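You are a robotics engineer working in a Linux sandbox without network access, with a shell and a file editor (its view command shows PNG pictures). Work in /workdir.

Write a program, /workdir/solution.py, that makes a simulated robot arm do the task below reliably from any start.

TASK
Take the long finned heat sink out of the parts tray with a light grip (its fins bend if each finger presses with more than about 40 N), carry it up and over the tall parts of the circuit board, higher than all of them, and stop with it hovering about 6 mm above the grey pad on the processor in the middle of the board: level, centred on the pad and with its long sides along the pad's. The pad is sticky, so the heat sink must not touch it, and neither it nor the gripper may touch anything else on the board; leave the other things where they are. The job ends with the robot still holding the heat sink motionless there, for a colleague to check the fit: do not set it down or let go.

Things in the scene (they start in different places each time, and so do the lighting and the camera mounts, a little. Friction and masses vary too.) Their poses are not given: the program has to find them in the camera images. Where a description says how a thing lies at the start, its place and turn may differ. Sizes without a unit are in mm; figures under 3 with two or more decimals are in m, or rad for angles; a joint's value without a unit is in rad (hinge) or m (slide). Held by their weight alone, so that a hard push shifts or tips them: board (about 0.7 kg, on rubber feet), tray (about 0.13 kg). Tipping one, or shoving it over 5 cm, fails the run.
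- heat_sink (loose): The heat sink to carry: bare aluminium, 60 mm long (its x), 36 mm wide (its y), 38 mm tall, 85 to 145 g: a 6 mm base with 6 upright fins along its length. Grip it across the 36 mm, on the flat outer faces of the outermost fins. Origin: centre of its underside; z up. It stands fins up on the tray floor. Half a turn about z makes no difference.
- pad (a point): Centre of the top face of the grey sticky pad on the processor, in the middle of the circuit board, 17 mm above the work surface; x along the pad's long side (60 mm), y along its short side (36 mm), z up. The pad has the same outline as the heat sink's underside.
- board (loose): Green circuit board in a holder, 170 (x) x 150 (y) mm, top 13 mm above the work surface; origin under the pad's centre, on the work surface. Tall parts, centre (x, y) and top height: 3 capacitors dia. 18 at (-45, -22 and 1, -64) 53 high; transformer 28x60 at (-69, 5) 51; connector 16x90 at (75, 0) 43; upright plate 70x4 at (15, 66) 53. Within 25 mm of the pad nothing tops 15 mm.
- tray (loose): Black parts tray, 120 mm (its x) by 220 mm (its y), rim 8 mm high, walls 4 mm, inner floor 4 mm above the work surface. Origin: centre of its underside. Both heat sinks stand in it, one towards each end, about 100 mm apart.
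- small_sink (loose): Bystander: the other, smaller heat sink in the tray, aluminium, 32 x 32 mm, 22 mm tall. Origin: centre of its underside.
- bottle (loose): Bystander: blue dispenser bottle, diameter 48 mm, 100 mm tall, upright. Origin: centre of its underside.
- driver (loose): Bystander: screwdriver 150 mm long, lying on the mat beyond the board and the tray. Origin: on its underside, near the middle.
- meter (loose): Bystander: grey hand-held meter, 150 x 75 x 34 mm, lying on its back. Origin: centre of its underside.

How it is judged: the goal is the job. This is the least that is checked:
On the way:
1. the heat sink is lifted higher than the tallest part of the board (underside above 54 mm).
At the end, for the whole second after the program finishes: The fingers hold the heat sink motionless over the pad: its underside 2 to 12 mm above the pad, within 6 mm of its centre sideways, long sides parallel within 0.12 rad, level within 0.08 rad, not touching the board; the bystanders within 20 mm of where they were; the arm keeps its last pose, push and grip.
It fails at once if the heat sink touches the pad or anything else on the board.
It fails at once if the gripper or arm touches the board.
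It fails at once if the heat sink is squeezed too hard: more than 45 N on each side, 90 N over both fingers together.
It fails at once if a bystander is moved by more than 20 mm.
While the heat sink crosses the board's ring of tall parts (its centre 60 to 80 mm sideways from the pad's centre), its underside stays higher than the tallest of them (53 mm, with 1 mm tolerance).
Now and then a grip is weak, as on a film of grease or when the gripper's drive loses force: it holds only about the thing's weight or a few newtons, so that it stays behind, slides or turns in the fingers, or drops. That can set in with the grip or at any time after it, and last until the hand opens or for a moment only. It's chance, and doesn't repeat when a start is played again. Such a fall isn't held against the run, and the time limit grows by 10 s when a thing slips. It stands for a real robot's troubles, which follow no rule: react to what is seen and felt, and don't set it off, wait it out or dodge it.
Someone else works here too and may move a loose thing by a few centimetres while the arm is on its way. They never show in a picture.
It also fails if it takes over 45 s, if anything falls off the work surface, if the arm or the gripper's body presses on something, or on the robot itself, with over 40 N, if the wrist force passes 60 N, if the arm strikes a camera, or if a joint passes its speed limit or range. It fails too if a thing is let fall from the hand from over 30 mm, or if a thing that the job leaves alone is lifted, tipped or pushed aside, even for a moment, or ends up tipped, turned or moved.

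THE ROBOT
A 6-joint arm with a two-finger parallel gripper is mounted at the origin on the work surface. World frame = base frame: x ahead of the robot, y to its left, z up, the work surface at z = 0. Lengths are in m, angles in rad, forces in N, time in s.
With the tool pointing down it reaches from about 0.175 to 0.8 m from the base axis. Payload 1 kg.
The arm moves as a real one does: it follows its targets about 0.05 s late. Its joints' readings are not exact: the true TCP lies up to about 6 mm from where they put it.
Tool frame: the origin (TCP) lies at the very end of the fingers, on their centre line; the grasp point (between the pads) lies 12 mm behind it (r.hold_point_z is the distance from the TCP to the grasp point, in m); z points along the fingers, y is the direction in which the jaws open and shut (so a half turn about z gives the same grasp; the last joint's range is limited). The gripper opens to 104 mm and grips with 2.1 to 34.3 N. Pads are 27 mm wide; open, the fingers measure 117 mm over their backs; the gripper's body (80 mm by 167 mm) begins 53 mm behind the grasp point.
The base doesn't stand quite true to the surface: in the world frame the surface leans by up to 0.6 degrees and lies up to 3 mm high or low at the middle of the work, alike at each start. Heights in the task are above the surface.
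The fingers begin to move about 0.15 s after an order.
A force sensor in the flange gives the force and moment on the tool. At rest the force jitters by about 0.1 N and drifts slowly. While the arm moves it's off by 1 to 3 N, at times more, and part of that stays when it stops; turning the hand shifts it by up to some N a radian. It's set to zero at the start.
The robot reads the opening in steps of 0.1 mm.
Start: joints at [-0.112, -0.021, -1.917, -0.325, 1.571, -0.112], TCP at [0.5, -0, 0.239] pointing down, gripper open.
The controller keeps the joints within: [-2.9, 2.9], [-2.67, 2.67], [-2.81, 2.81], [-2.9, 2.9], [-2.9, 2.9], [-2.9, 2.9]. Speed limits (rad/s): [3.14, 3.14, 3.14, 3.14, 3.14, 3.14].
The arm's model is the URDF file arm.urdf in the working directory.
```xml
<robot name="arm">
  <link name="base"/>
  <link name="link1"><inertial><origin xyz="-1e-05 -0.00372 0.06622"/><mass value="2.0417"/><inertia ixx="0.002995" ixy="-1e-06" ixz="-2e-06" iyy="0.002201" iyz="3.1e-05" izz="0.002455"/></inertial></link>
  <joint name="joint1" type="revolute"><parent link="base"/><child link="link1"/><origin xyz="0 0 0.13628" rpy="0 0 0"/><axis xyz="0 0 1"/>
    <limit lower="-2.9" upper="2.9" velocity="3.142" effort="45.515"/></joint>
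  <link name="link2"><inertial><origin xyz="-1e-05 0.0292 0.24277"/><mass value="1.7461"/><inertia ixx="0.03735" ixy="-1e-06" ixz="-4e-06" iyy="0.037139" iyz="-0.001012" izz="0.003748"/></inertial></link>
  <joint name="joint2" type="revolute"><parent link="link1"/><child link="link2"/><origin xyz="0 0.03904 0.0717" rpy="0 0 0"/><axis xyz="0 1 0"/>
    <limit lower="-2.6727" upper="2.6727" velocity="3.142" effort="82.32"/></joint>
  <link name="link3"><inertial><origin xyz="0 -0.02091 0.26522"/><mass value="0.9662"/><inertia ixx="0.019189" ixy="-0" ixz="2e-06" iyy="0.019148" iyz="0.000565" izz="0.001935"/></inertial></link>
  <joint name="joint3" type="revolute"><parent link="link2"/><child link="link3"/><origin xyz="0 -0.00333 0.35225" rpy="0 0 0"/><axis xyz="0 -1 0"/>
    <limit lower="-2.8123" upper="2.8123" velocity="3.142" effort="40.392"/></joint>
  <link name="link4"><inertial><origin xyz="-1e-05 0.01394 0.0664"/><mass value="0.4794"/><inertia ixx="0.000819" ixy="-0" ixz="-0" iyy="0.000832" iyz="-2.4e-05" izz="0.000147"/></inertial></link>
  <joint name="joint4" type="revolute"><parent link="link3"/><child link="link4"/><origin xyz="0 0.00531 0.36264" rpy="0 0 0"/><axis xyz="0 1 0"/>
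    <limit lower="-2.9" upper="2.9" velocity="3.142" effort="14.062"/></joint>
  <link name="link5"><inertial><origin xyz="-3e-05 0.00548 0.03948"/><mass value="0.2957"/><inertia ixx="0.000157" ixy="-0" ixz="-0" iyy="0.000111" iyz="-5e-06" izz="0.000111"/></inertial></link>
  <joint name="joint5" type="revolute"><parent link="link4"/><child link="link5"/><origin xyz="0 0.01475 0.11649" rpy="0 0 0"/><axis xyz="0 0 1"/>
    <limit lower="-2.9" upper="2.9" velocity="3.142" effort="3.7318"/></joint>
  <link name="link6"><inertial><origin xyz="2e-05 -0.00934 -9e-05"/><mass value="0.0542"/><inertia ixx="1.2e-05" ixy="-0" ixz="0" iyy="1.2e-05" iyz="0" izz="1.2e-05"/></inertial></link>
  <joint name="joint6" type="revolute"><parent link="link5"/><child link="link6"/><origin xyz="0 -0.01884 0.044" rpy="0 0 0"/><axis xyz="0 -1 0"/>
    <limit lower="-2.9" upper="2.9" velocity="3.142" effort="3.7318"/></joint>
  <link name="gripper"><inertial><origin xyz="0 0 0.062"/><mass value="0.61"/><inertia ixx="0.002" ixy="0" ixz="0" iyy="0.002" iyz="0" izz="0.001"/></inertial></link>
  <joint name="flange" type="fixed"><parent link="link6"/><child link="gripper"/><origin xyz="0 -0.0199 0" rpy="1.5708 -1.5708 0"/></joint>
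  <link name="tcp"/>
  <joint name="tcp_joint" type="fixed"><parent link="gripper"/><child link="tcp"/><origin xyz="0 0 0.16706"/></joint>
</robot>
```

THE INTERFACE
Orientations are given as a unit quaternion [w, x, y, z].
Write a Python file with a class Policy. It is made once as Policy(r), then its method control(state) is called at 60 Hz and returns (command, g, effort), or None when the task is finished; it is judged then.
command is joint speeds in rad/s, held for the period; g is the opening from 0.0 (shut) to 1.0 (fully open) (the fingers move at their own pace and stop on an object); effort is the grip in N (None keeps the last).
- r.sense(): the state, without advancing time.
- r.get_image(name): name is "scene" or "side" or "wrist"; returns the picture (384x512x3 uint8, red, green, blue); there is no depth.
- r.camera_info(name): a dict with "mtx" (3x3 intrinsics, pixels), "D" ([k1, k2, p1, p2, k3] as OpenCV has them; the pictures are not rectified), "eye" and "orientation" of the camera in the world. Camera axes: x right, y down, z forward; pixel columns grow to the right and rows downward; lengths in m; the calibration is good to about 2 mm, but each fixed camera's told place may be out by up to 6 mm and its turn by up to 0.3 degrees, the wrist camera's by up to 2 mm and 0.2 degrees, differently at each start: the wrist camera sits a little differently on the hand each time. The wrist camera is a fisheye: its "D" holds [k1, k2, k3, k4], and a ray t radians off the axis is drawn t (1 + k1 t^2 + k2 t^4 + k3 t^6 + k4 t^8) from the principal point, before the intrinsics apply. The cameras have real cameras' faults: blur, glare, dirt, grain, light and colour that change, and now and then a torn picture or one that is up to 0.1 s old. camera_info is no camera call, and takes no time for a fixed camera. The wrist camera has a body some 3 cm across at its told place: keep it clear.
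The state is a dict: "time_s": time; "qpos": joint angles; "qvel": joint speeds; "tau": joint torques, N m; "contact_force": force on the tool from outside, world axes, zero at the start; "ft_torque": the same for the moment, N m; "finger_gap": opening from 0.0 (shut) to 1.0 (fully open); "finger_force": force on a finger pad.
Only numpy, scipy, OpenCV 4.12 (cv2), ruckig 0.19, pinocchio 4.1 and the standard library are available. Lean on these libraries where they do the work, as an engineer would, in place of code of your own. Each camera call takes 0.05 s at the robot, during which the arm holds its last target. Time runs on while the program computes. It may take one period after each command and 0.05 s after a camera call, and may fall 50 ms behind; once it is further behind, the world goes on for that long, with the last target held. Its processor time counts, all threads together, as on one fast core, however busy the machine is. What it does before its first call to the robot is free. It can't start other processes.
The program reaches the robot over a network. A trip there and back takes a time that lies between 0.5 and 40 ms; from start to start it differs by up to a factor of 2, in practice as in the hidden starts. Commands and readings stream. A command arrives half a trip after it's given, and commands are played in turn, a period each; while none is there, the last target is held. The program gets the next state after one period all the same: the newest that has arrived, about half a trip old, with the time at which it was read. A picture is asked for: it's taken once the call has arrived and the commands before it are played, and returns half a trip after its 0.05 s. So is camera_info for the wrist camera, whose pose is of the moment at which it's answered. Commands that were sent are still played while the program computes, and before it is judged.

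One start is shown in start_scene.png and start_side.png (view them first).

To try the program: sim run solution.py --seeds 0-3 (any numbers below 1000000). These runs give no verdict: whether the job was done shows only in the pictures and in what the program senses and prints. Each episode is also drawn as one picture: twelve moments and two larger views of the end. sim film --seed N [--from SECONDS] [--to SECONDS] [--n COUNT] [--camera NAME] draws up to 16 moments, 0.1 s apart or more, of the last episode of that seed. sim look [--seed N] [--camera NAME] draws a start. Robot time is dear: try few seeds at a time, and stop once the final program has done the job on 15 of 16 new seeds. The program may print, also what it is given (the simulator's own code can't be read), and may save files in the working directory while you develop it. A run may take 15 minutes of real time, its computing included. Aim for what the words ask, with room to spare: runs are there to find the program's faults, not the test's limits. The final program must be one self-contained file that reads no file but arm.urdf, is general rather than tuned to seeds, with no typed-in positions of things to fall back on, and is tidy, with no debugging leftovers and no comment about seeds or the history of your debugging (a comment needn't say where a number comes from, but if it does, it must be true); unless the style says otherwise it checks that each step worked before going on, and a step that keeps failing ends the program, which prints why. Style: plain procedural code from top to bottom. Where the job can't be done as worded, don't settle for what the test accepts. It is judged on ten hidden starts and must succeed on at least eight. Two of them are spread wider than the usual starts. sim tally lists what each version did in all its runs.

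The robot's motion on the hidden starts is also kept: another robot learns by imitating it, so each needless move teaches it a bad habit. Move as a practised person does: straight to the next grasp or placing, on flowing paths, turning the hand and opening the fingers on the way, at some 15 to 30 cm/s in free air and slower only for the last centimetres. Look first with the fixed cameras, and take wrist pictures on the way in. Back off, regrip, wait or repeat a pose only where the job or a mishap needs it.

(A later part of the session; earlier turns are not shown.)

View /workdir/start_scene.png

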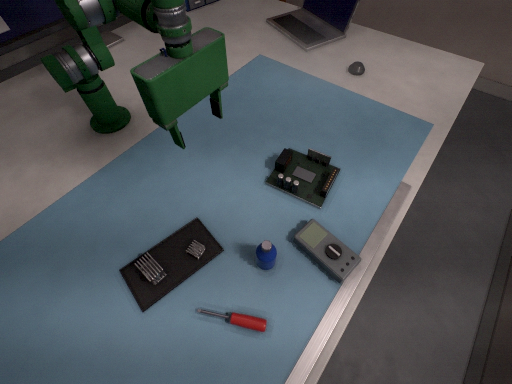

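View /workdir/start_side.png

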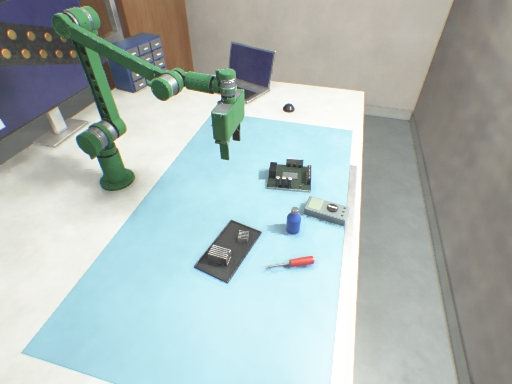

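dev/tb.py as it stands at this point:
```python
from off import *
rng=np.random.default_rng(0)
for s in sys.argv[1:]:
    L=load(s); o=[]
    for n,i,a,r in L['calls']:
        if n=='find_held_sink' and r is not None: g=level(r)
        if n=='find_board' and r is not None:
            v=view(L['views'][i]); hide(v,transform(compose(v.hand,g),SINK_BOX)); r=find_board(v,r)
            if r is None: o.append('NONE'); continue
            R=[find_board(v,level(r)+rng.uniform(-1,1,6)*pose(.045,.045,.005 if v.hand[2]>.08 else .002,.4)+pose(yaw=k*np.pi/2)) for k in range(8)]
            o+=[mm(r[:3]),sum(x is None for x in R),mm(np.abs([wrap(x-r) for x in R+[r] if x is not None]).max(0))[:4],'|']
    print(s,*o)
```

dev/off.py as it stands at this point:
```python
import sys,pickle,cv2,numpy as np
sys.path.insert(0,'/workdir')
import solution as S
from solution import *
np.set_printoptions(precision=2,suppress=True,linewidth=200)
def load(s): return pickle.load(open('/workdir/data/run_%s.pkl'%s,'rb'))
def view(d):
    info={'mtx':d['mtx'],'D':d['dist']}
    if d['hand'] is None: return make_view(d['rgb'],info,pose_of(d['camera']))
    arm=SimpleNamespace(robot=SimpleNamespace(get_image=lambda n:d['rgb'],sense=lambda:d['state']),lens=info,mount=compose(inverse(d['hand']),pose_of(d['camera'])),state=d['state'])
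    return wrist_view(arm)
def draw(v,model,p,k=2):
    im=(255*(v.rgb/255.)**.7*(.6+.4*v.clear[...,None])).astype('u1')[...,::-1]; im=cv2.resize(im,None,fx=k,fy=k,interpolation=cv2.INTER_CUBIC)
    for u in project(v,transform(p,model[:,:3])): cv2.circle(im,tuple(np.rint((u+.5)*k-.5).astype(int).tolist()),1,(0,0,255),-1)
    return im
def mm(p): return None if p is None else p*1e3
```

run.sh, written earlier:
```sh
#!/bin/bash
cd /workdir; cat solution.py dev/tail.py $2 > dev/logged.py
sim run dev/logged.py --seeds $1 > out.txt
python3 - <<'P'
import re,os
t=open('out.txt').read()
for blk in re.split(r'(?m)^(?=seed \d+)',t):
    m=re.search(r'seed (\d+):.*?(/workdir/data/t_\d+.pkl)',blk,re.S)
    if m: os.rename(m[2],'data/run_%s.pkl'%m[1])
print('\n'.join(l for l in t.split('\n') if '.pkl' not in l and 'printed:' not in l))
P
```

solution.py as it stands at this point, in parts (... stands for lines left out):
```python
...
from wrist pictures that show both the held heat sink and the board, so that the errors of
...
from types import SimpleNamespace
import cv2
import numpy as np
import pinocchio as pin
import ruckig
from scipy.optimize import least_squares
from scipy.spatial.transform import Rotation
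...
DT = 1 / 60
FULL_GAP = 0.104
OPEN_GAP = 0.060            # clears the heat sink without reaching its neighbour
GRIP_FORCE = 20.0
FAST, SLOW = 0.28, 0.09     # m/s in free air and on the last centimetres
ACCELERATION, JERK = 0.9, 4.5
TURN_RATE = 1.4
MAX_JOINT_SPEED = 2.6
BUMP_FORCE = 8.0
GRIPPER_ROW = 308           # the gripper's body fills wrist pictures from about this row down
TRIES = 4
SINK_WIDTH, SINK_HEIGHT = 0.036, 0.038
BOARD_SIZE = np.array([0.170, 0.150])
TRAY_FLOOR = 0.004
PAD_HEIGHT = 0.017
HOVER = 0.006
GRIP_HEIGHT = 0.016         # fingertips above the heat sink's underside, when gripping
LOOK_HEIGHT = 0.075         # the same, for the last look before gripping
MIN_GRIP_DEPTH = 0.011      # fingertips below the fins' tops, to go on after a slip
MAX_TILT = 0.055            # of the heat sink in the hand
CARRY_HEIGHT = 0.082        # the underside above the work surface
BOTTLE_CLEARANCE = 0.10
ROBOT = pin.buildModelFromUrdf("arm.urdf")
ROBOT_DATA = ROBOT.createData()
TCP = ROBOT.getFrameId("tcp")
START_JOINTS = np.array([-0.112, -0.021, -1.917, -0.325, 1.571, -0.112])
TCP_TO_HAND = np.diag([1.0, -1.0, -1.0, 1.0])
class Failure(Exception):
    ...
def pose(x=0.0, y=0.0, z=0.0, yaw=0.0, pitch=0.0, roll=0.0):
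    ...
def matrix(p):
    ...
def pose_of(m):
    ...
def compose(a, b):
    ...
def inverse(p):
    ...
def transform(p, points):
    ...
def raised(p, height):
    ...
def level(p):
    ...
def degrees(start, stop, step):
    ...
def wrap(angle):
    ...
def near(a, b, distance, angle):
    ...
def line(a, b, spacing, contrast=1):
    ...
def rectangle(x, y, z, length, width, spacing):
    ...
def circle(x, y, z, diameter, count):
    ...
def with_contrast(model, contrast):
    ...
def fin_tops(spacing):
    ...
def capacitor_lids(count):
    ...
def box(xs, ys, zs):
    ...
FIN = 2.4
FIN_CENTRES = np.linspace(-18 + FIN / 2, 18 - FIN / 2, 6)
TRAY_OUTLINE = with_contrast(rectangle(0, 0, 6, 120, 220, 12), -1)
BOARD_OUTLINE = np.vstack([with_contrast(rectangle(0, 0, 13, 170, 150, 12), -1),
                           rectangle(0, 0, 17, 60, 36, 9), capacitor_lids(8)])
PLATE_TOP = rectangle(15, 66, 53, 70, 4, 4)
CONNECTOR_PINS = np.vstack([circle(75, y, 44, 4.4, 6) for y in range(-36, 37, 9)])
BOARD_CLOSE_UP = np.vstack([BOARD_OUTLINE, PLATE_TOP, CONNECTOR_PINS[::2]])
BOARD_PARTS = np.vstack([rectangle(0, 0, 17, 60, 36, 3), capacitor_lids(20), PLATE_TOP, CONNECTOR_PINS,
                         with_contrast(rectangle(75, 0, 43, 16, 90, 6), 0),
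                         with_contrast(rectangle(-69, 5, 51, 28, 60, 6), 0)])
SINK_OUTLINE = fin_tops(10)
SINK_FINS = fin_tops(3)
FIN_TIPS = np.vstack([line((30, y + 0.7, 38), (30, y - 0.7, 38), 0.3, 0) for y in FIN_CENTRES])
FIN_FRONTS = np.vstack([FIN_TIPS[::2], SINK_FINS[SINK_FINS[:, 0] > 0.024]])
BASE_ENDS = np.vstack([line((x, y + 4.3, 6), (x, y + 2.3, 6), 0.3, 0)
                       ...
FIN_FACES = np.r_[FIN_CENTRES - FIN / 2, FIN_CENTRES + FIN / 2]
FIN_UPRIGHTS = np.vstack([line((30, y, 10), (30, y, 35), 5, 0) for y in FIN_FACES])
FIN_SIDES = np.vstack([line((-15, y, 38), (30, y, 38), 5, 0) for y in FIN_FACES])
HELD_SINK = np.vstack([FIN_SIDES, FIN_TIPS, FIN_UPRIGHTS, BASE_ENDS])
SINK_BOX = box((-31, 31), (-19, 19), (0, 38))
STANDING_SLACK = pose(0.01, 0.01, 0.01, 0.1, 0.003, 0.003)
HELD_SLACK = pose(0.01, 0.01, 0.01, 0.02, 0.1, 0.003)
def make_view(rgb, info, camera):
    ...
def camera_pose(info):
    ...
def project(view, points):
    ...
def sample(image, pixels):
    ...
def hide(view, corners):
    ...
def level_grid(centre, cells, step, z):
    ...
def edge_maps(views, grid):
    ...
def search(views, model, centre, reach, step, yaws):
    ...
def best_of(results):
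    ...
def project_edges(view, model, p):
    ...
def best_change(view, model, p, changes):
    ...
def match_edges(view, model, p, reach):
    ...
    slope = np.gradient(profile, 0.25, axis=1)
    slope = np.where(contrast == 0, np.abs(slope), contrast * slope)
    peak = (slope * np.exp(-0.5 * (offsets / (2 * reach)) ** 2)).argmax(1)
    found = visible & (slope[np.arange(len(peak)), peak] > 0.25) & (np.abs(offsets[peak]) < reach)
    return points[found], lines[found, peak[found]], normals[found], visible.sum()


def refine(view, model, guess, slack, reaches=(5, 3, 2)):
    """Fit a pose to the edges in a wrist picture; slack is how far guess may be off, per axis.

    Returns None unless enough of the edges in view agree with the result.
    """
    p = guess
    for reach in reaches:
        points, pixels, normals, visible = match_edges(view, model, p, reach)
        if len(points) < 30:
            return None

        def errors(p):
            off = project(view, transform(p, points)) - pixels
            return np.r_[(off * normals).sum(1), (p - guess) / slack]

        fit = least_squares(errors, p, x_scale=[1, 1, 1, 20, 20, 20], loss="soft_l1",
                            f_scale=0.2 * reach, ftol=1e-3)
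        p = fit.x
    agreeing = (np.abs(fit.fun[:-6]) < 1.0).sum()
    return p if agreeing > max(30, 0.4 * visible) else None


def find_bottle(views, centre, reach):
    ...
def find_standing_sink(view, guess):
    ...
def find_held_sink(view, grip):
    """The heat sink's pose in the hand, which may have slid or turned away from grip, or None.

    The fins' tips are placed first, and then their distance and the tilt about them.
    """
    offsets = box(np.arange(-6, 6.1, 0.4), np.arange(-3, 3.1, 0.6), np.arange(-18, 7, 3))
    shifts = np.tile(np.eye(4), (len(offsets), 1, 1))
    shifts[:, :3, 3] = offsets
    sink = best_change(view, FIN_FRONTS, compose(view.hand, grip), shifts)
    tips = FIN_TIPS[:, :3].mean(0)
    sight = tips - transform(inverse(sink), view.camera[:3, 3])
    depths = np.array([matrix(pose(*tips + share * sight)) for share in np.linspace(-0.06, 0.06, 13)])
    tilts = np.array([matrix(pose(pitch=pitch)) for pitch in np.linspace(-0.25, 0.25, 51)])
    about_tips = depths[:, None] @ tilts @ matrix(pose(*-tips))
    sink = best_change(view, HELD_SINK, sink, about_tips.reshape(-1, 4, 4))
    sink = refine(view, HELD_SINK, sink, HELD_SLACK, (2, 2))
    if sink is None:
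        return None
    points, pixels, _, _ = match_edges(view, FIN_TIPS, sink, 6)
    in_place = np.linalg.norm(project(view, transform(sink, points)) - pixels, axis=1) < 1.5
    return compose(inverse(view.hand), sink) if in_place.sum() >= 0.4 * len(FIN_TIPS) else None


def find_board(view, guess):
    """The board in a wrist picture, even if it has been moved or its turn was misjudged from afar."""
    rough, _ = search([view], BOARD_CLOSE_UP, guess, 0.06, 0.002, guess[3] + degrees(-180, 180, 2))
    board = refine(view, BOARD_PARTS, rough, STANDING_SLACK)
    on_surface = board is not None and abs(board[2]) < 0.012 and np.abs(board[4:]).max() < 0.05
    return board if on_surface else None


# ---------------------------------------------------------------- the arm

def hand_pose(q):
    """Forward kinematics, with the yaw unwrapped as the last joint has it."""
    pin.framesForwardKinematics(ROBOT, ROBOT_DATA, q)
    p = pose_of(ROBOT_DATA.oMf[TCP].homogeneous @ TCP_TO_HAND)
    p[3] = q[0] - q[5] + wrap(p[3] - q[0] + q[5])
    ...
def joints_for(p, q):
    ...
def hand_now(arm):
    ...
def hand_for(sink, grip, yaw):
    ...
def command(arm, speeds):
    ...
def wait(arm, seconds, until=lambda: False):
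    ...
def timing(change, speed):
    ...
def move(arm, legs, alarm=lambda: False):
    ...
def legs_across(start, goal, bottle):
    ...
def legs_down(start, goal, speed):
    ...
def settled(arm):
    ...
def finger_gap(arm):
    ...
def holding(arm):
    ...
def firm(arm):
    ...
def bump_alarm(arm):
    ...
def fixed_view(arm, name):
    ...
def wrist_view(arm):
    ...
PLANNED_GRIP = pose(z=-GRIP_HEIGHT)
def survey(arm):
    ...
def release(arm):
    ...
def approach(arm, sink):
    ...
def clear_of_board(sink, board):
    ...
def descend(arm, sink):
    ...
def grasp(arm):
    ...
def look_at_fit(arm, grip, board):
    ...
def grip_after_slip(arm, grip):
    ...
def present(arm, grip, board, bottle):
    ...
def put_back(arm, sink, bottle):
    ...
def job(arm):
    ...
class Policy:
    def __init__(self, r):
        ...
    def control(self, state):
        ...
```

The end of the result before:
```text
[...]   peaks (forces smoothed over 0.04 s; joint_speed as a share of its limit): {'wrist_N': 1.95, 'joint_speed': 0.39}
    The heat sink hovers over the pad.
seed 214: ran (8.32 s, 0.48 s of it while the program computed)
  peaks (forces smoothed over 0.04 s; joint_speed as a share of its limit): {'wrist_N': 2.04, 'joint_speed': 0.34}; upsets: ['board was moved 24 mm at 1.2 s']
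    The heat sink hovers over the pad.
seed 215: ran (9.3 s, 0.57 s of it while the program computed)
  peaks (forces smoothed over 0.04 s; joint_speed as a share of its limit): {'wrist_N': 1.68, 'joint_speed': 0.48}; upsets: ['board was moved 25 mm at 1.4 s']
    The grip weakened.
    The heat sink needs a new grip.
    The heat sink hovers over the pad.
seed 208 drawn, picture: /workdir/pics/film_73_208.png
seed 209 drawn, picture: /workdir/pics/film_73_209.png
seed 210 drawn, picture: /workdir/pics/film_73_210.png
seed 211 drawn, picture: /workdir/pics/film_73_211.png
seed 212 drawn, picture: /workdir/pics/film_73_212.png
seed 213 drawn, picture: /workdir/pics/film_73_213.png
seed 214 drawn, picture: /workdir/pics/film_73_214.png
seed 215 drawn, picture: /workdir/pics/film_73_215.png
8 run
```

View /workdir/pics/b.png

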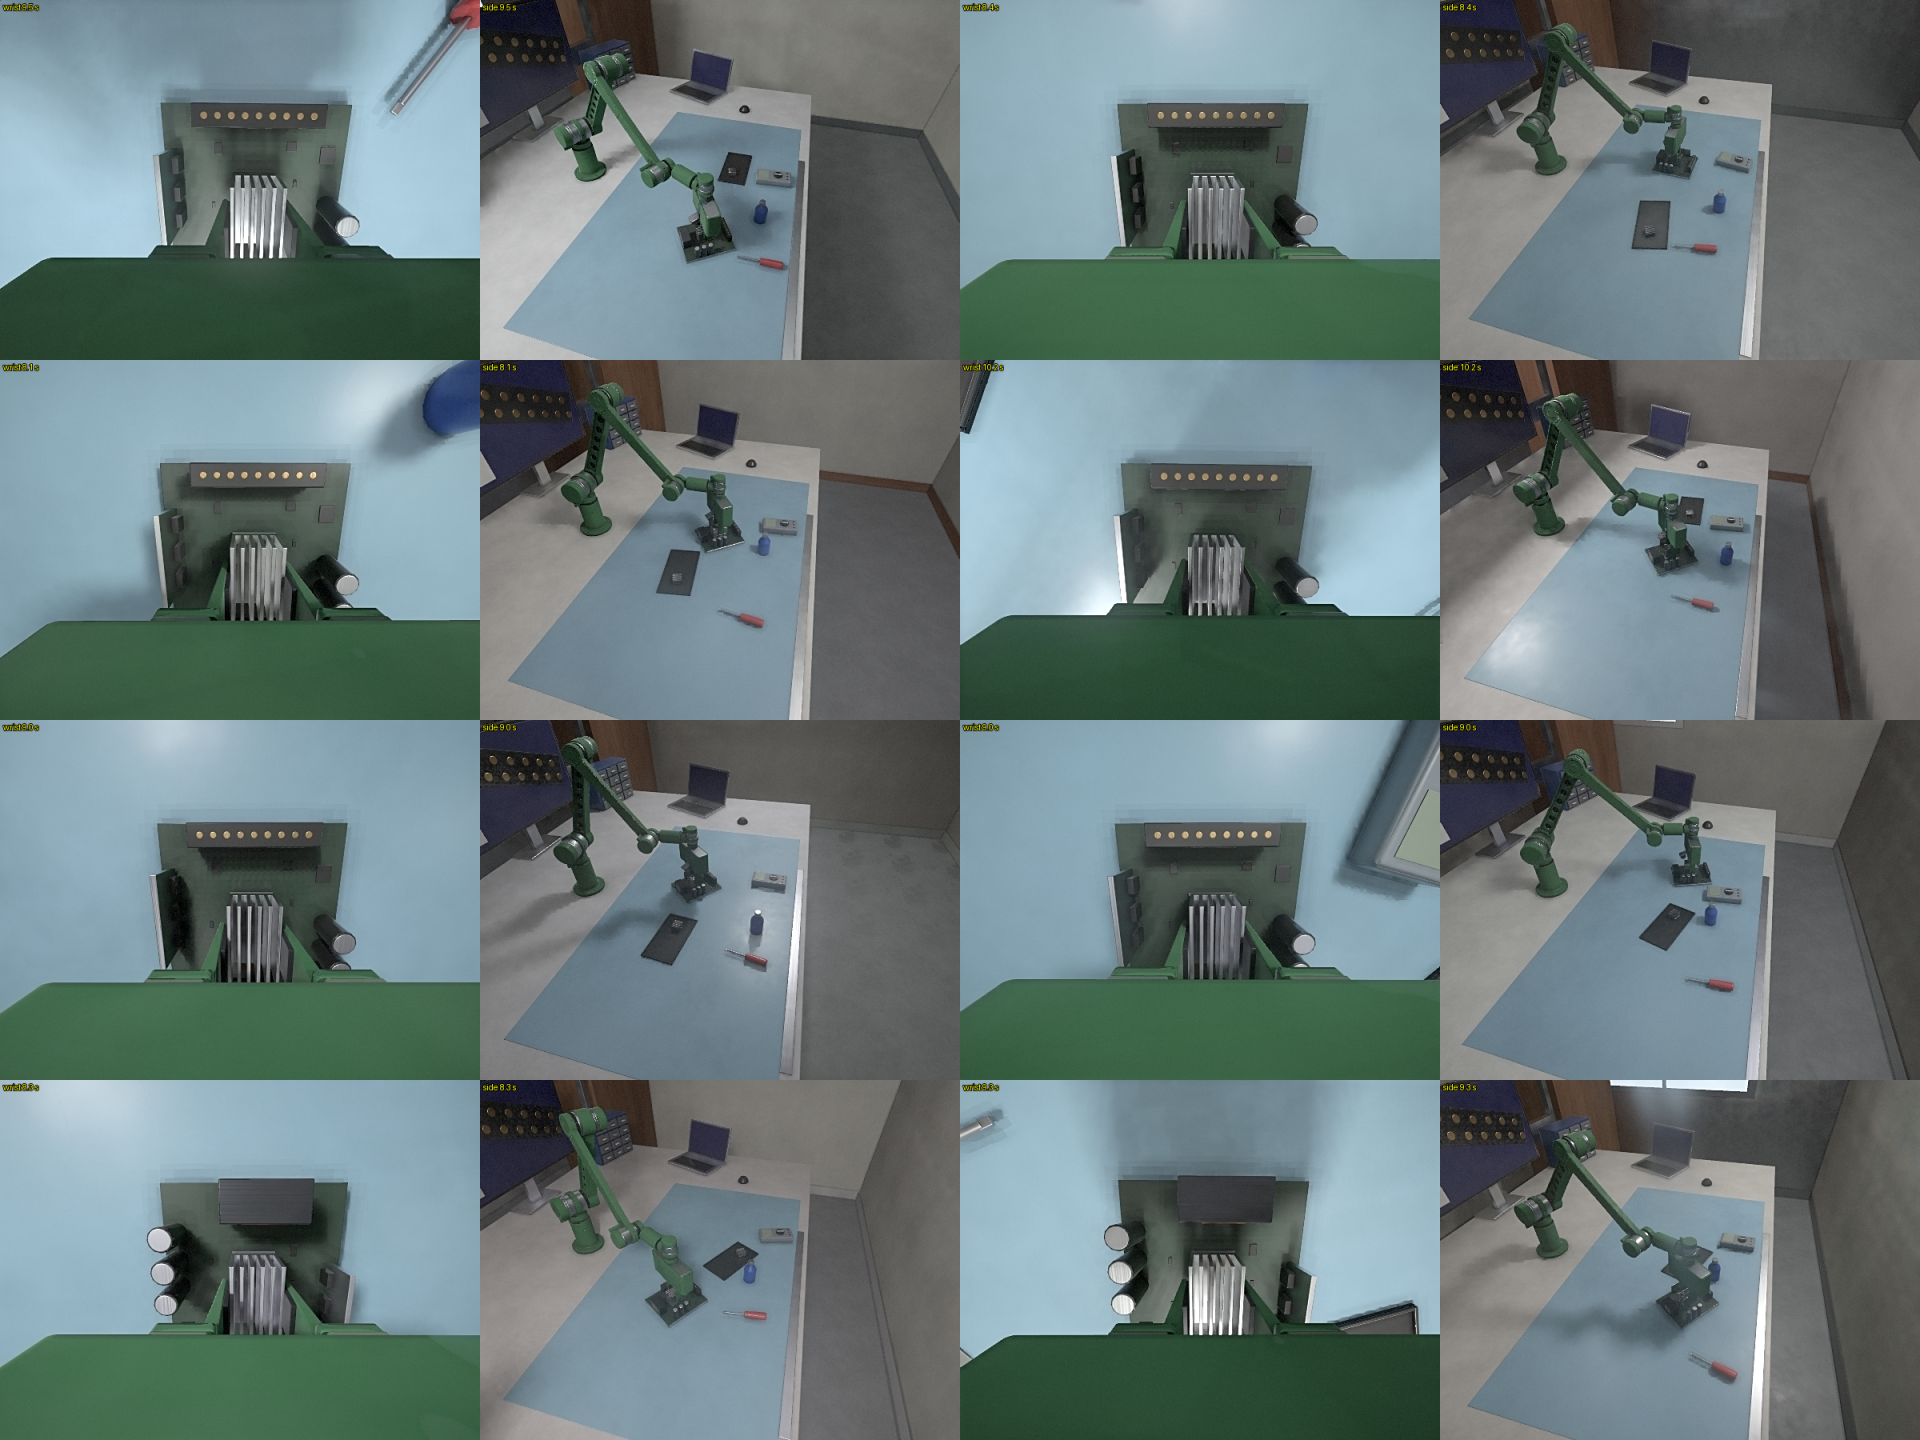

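```bash
cd /workdir; dev/run.sh 201; python3 dev/tb.py 201; python3 - <<'E'
import sys; sys.path.insert(0,'dev')
from off import *
L=load(201); prev=None; ims=[]
for n,i,a,r in L['calls']:
    if n=='find_held_sink' and r is not None: g=level(r)
    if n=='find_board':
        v=view(L['views'][i]); hide(v,transform(compose(v.hand,g),SINK_BOX))
        if prev is None: prev=r
        else:
            ro,sc=search([v], BOARD_CLOSE_UP, a[0], 0.06, 0.002, a[0][3] + degrees(-180, 180, 2))
            print(mm(ro),sc,mm(r),mm(refine(v,BOARD_PARTS,level(prev),STANDING_SLACK)))
        ims.append(draw(v,BOARD_PARTS,r))
cv2.imwrite('pics/a.png',np.hstack(ims[:2]))
E
```

View /workdir/pics/a.png

```text
seed 201: ran (8.83 s, 0.46 s of it while the program computed)
  peaks (forces smoothed over 0.04 s; joint_speed as a share of its limit): {'wrist_N': 1.63, 'joint_speed': 0.53}
    2.12 find_standing_sink 3 [ 0.5746  0.1354  0.002   1.6456 -0.0005 -0.0002] 11ms
    3.62 find_held_sink 4 [ 0.0003 -0.0006 -0.0157  0.0034  0.0037  0.0054] 39ms
    6.03 find_held_sink 5 [ 0.0002 -0.0004 -0.0159  0.0002  0.0053  0.0057] 36ms
    6.03 find_board 5 [ 0.641  -0.2208 -0.0023  0.6334 -0.0114 -0.0008] 88ms
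    7.29 find_held_sink 6 [ 0.0002 -0.0005 -0.016   0.0004  0.0039  0.0047] 38ms
    7.29 find_board 6 [ 0.6408 -0.2212 -0.0016  0.6321 -0.0169 -0.0041] 83ms
    The heat sink hovers over the pad.
seed 201 drawn, picture: /workdir/pics/film_74_201.png
1 run

201 [ 641.03 -220.75   -2.35] 0 [0.04 0.03 0.04 0.99] | [ 640.87 -221.17   -1.56] 0 [ 2.75  1.1   1.02 31.6 ] |
[ 637.04 -220.75   -2.33  668.3     0.      0.  ] 0.3214525328092048 [ 640.82 -221.18   -1.58  632.09  -16.92   -4.1 ] [ 640.86 -221.15   -1.57  631.9   -17.28   -4.16]
```

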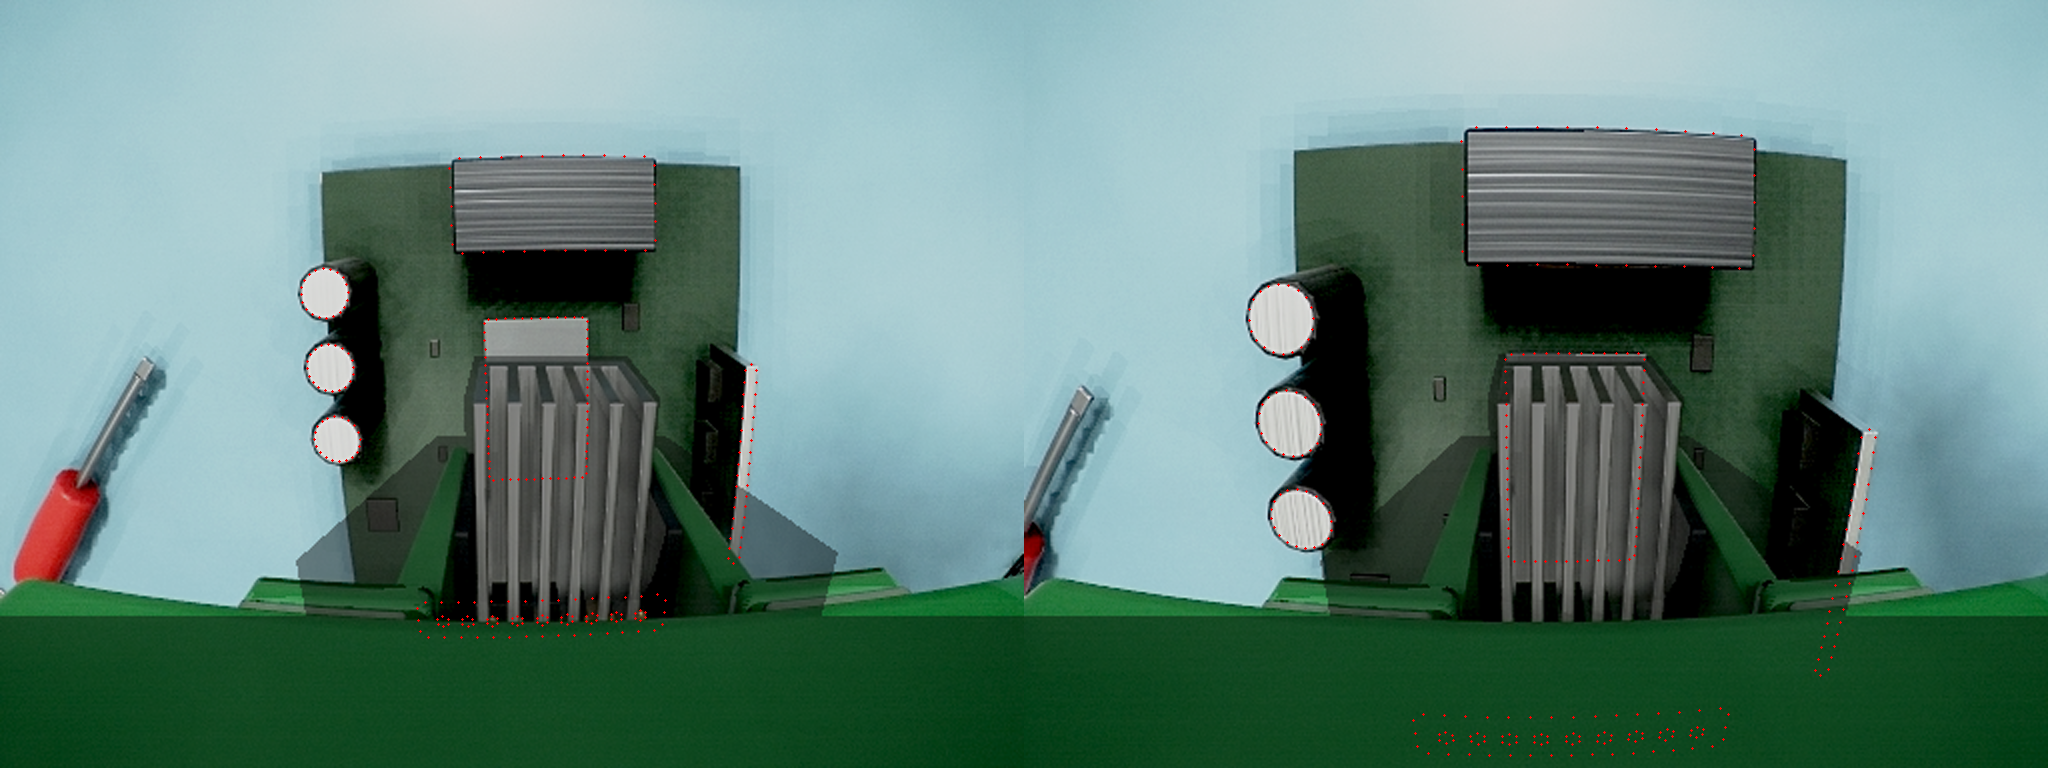

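```bash
cd /workdir; python3 - <<'E'
s=open('solution.py').read()
def rep(a,b):
    global s
    assert a in s,a; s=s.replace(a,b)
def sub(a,b,new):
    global s
    i=s.index(a); j=s.index(b,i); s=s[:i]+new+s[j:]
rep("def refine(",'''def edges_in_place(view, model, p):
    """How many of a model's edges show where pose p puts them."""
    points, pixels, _, _ = match_edges(view, model, p, 6)
    return (np.linalg.norm(project(view, transform(p, points)) - pixels, axis=1) < 1.5).sum()


def refine(''')
sub("    if sink is None:\n        return None\n    points","# ---------------------------------------------------------------- the arm",'''    if sink is None or edges_in_place(view, FIN_TIPS, sink) < 0.4 * len(FIN_TIPS):
        return None
    return compose(inverse(view.hand), sink)


def find_board(view, guess):
    """The board in a wrist picture: where it was last seen, or moved and turned if that fits better."""
    rough, _ = search([view], BOARD_CLOSE_UP, guess, 0.06, 0.002, guess[3] + degrees(-180, 180, 2))
    fits = [refine(view, BOARD_PARTS, level(guess), STANDING_SLACK),
            refine(view, BOARD_PARTS, rough, STANDING_SLACK, (8, 5, 3, 2))]
    on_surface = [p for p in fits if p is not None and abs(p[2]) < 0.012 and np.abs(p[4:]).max() < 0.05]
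    return max(on_surface, key=lambda p: edges_in_place(view, BOARD_PARTS, p), default=None)


''')
open('solution.py','w').write(s)
E
python3 dev/tb.py 0 1 4 5 6 7 8 9 10 11 12 13 14 15 16 17 18 19 106 201; awk 'length>110' solution.py; python3 -m pyflakes solution.py 2>&1 | head
```

```text
0 [ 565.4  -210.14   -1.08] 0 [0.01 0.01 0.01 0.2 ] | [ 564.76 -210.53   -0.73] 0 [0.   0.01 0.04 0.38] |
1 [407.96 163.69  -1.7 ] 0 [0.03 0.02 0.05 0.18] | [407.47 163.77  -1.42] 0 [0.02 0.02 0.01 0.13] |
4 [ 571.72 -221.28   -3.44] 0 [0.01 0.02 0.04 0.14] | [ 571.01 -221.81   -2.73] 0 [0.02 0.02 0.04 0.27] |
5 [452.52  69.51  -2.26] 0 [0.01 0.01 0.02 0.14] | [451.77  68.9   -2.15] 0 [0.02 0.01 0.02 0.24] |
6 [627.95 -83.78   0.42] 0 [0.04 0.02 0.05 0.1 ] | [627.35 -84.63   0.85] 0 [0.02 0.01 0.02 0.19] |
7 [396.25 260.04  -1.81] 0 [0.01 0.02 0.02 0.22] | [395.69 259.91  -1.27] 0 [0.   0.01 0.02 0.09] |
8 [ 648.36 -205.14   -0.66] 0 [0.01 0.01 0.02 0.13] | [ 647.38 -205.93   -0.34] 0 [0.02 0.02 0.02 0.13] |
9 [445.36 282.96  -1.39] 0 [0.02 0.03 0.06 0.45] | [445.1  282.42  -0.78] 0 [0.01 0.   0.02 0.18] |
10 [ 516.5  -197.96   -2.51] 0 [0.   0.02 0.02 0.17] | [ 515.94 -197.56   -2.3 ] 0 [0.01 0.05 0.1  0.9 ] |
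11 [ 390.07 -228.57   -3.52] 0 [0.02 0.02 0.02 0.13] | [ 389.22 -228.28   -3.04] 0 [0.01 0.03 0.02 0.26] |
12 [405.69 252.26  -0.61] 0 [0.01 0.01 0.03 0.14] | [404.91 252.05  -0.53] 0 [0.   0.01 0.01 0.1 ] |
13 [436.7   54.53  -1.19] 0 [0.02 0.02 0.06 0.28] | [436.36  54.3   -0.57] 0 [0.01 0.03 0.02 0.19] |
14 [623.27 205.45  -0.42] 0 [0.02 0.03 0.04 0.52] | [622.45 205.98  -0.26] 0 [0.07 0.09 0.01 0.53] |
15 [ 496.87 -207.52   -0.83] 0 [0.01 0.01 0.02 0.08] | [ 496.44 -207.31   -0.54] 0 [0.   0.02 0.02 0.22] |
16 [660.18 241.61   0.85] 0 [0.01 0.01 0.02 0.2 ] | [659.7  241.8    0.83] 0 [0.01 0.02 0.05 0.44] |
17 [ 573.17 -225.46    0.02] 0 [0.01 0.01 0.01 0.15] | [ 572.41 -225.67    0.26] 0 [0.01 0.02 0.03 0.38] |
18 [690.6   89.88   1.31] 0 [0.01 0.   0.02 0.11] | [689.89  89.84   1.3 ] 0 [0.01 0.01 0.01 0.2 ] |
19 [505.35 257.15  -1.05] 0 [0.01 0.01 0.01 0.21] | [504.42 257.25  -0.75] 0 [0.   0.01 0.02 0.16] |
106 [669.71  81.3    0.46] 0 [0.   0.01 0.02 0.07] | [669.13  80.75   0.62] 0 [0.01 0.03 0.05 0.39] |
201 [ 641.04 -220.75   -2.33] 0 [0.02 0.01 0.04 0.11] | [ 640.84 -221.1    -1.56] 0 [0.03 0.07 0.04 1.23] |
```

```bash
cd /workdir; sim run solution.py --seeds 300-307 | grep -v -e printed -e drawn; sim run solution.py --seeds 308-315 | grep -v -e printed -e drawn;  python3 -c "
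import cv2,numpy as np,glob
I=[cv2.imread(glob.glob('pics/film_*_%d.png'%s)[0])[675:] for s in range(300,316)]
I=[np.hstack([i[90:380,160:470],i[90:380,760:1060]]) for i in I]
cv2.imwrite('pics/b.png',cv2.resize(np.vstack([np.hstack(I[i:i+4]) for i in range(0,16,4)]),None,fx=.8,fy=.8,interpolation=3))"; sim tally | tail -20
```

View /workdir/pics/b.png

```text
seed 300: ran (9.23 s, 0.4 s of it while the program computed)
  peaks (forces smoothed over 0.04 s; joint_speed as a share of its limit): {'wrist_N': 2.06, 'joint_speed': 0.21}; upsets: ['board was moved 15 mm at 5.4 s']
    The heat sink hovers over the pad.
seed 301: ran (9.54 s, 0.52 s of it while the program computed)
  peaks (forces smoothed over 0.04 s; joint_speed as a share of its limit): {'wrist_N': 1.95, 'joint_speed': 0.2}; upsets: ['board was moved 23 mm at 5.5 s']
    The heat sink hovers over the pad.
seed 302: ran (8.22 s, 0.43 s of it while the program computed)
  peaks (forces smoothed over 0.04 s; joint_speed as a share of its limit): {'wrist_N': 2.9, 'joint_speed': 0.48}; upsets: ['board was moved 35 mm at 1.0 s']
    The heat sink hovers over the pad.
seed 303: ran (8.69 s, 0.5 s of it while the program computed)
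  peaks (forces smoothed over 0.04 s; joint_speed as a share of its limit): {'wrist_N': 1.84, 'joint_speed': 0.22}
    The heat sink hovers over the pad.
seed 304: ran (10.07 s, 0.56 s of it while the program computed)
  peaks (forces smoothed over 0.04 s; joint_speed as a share of its limit): {'wrist_N': 1.76, 'joint_speed': 0.35}
    The grip weakened.
    The heat sink needs a new grip.
    The heat sink hovers over the pad.
seed 305: ran (8.85 s, 0.57 s of it while the program computed)
  peaks (forces smoothed over 0.04 s; joint_speed as a share of its limit): {'wrist_N': 2.05, 'joint_speed': 0.23}; upsets: ['board was moved 32 mm at 4.6 s']
    The heat sink hovers over the pad.
seed 306: ran (8.84 s, 0.53 s of it while the program computed)
  peaks (forces smoothed over 0.04 s; joint_speed as a share of its limit): {'wrist_N': 2.42, 'joint_speed': 0.57}; upsets: ['board was moved 31 mm at 0.9 s']
    The heat sink hovers over the pad.
seed 307: ran (8.42 s, 0.51 s of it while the program computed)
  peaks (forces smoothed over 0.04 s; joint_speed as a share of its limit): {'wrist_N': 2.48, 'joint_speed': 0.5}
    The heat sink hovers over the pad.
8 run
seed 308: ran (8.21 s, 0.5 s of it while the program computed)
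  peaks (forces smoothed over 0.04 s; joint_speed as a share of its limit): {'wrist_N': 1.86, 'joint_speed': 0.21}; upsets: ['board was moved 21 mm at 1.1 s']
    The heat sink hovers over the pad.
seed 309: ran (8.68 s, 0.47 s of it while the program computed)
  peaks (forces smoothed over 0.04 s; joint_speed as a share of its limit): {'wrist_N': 1.93, 'joint_speed': 0.52}
    The heat sink hovers over the pad.
seed 310: ran (8.92 s, 0.51 s of it while the program computed)
  peaks (forces smoothed over 0.04 s; joint_speed as a share of its limit): {'wrist_N': 1.85, 'joint_speed': 0.25}
    The heat sink hovers over the pad.
seed 311: ran (9.42 s, 0.46 s of it while the program computed)
  peaks (forces smoothed over 0.04 s; joint_speed as a share of its limit): {'wrist_N': 1.99, 'joint_speed': 0.41}
    The heat sink hovers over the pad.
seed 312: ran (8.68 s, 0.45 s of it while the program computed)
  peaks (forces smoothed over 0.04 s; joint_speed as a share of its limit): {'wrist_N': 1.73, 'joint_speed': 0.32}; upsets: ['board was moved 31 mm at 4.8 s']
    The heat sink hovers over the pad.
seed 313: ran (10.3 s, 0.49 s of it while the program computed)
  peaks (forces smoothed over 0.04 s; joint_speed as a share of its limit): {'wrist_N': 2.06, 'joint_speed': 0.18}; upsets: ['board was moved 16 mm at 5.7 s']
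    The heat sink hovers over the pad.
seed 314: ran (9.96 s, 0.5 s of it while the program computed)
  peaks (forces smoothed over 0.04 s; joint_speed as a share of its limit): {'wrist_N': 1.66, 'joint_speed': 0.17}; upsets: ['board was moved 18 mm at 5.6 s']
    The heat sink hovers over the pad.
seed 315: ran (9.16 s, 0.42 s of it while the program computed)
  peaks (forces smoothed over 0.04 s; joint_speed as a share of its limit): {'wrist_N': 1.71, 'joint_speed': 0.18}
    The heat sink hovers over the pad.
8 run
versions 1-4: 34 runs
version 5, dev/logged.py: 4 runs, on seeds 0-1,14,19; peak wrist force 7 N, highest fall 0 mm, largest shift of a thing to be left alone 0 mm
version 6, dev/logged.py: 2 runs, on seeds 12-13; peak wrist force 2 N, highest fall 0 mm, largest shift of a thing to be left alone 0 mm
version 7, dev/logged.py: 1 runs, on seeds 15; peak wrist force 18 N, highest fall 0 mm, largest shift of a thing to be left alone 0 mm
version 8, dev/logged.py: 2 runs, on seeds 16-17; peak wrist force 3 N, highest fall 56 mm, largest shift of a thing to be left alone 0 mm
version 9, dev/logged.py: 2 runs, on seeds 12,18; peak wrist force 16 N, highest fall 6 mm, largest shift of a thing to be left alone 0 mm
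version 10, dev/logged.py: 1 runs, on seeds 17; peak wrist force 3 N, highest fall 62 mm, largest shift of a thing to be left alone 0 mm
version 11, dev/logged.py: 1 runs, on seeds 12; peak wrist force 7 N, highest fall 1 mm, largest shift of a thing to be left alone 0 mm
version 12, solution.py: 8 runs, on seeds 100-107; peak wrist force 2 N, highest fall 0 mm, largest shift of a thing to be left alone 0 mm
version 13, dev/logged.py: 1 runs, on seeds 106; peak wrist force 2 N, highest fall 0 mm, largest shift of a thing to be left alone 0 mm
version 14, dev/logged.py: 2 runs, on seeds 106,201; peak wrist force 2 N, highest fall 0 mm, largest shift of a thing to be left alone 0 mm
version 15, solution.py: 16 runs, on seeds 200-215; peak wrist force 2 N, highest fall 0 mm, largest shift of a thing to be left alone 0 mm
version 16, solution.py as it stands: 16 runs, on seeds 300-315; peak wrist force 3 N, highest fall 0 mm, largest shift of a thing to be left alone 0 mm
```

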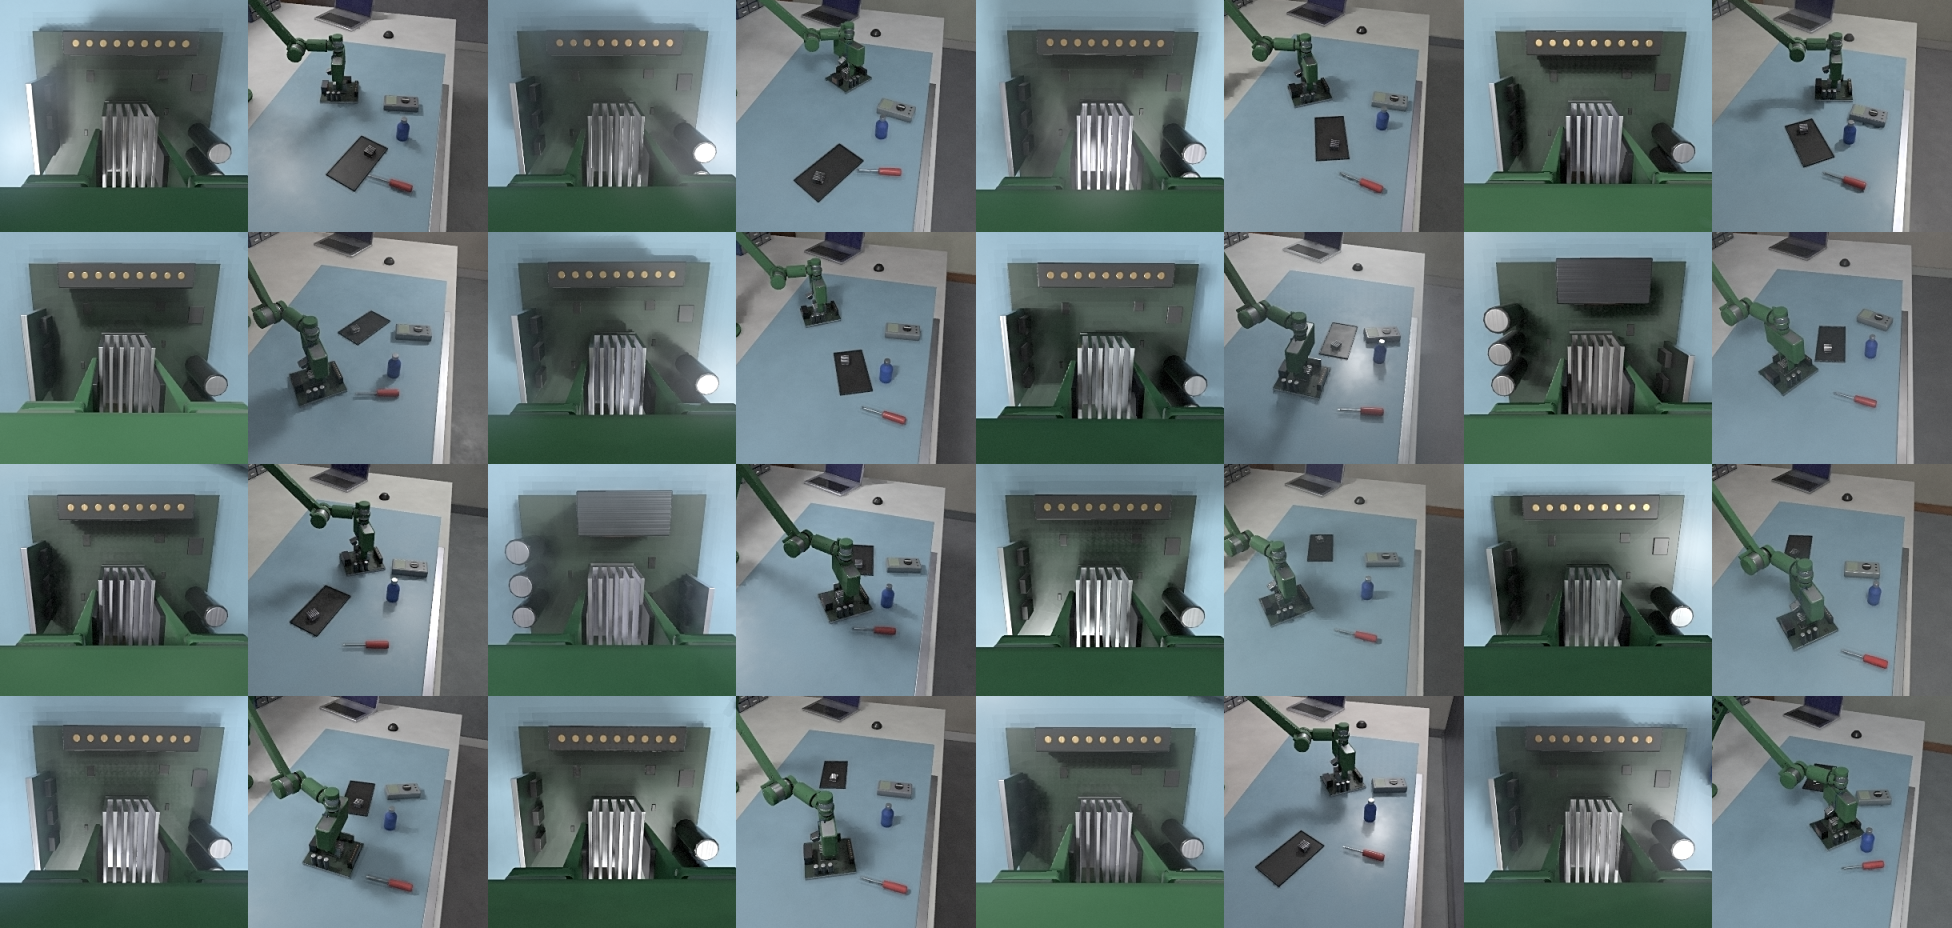

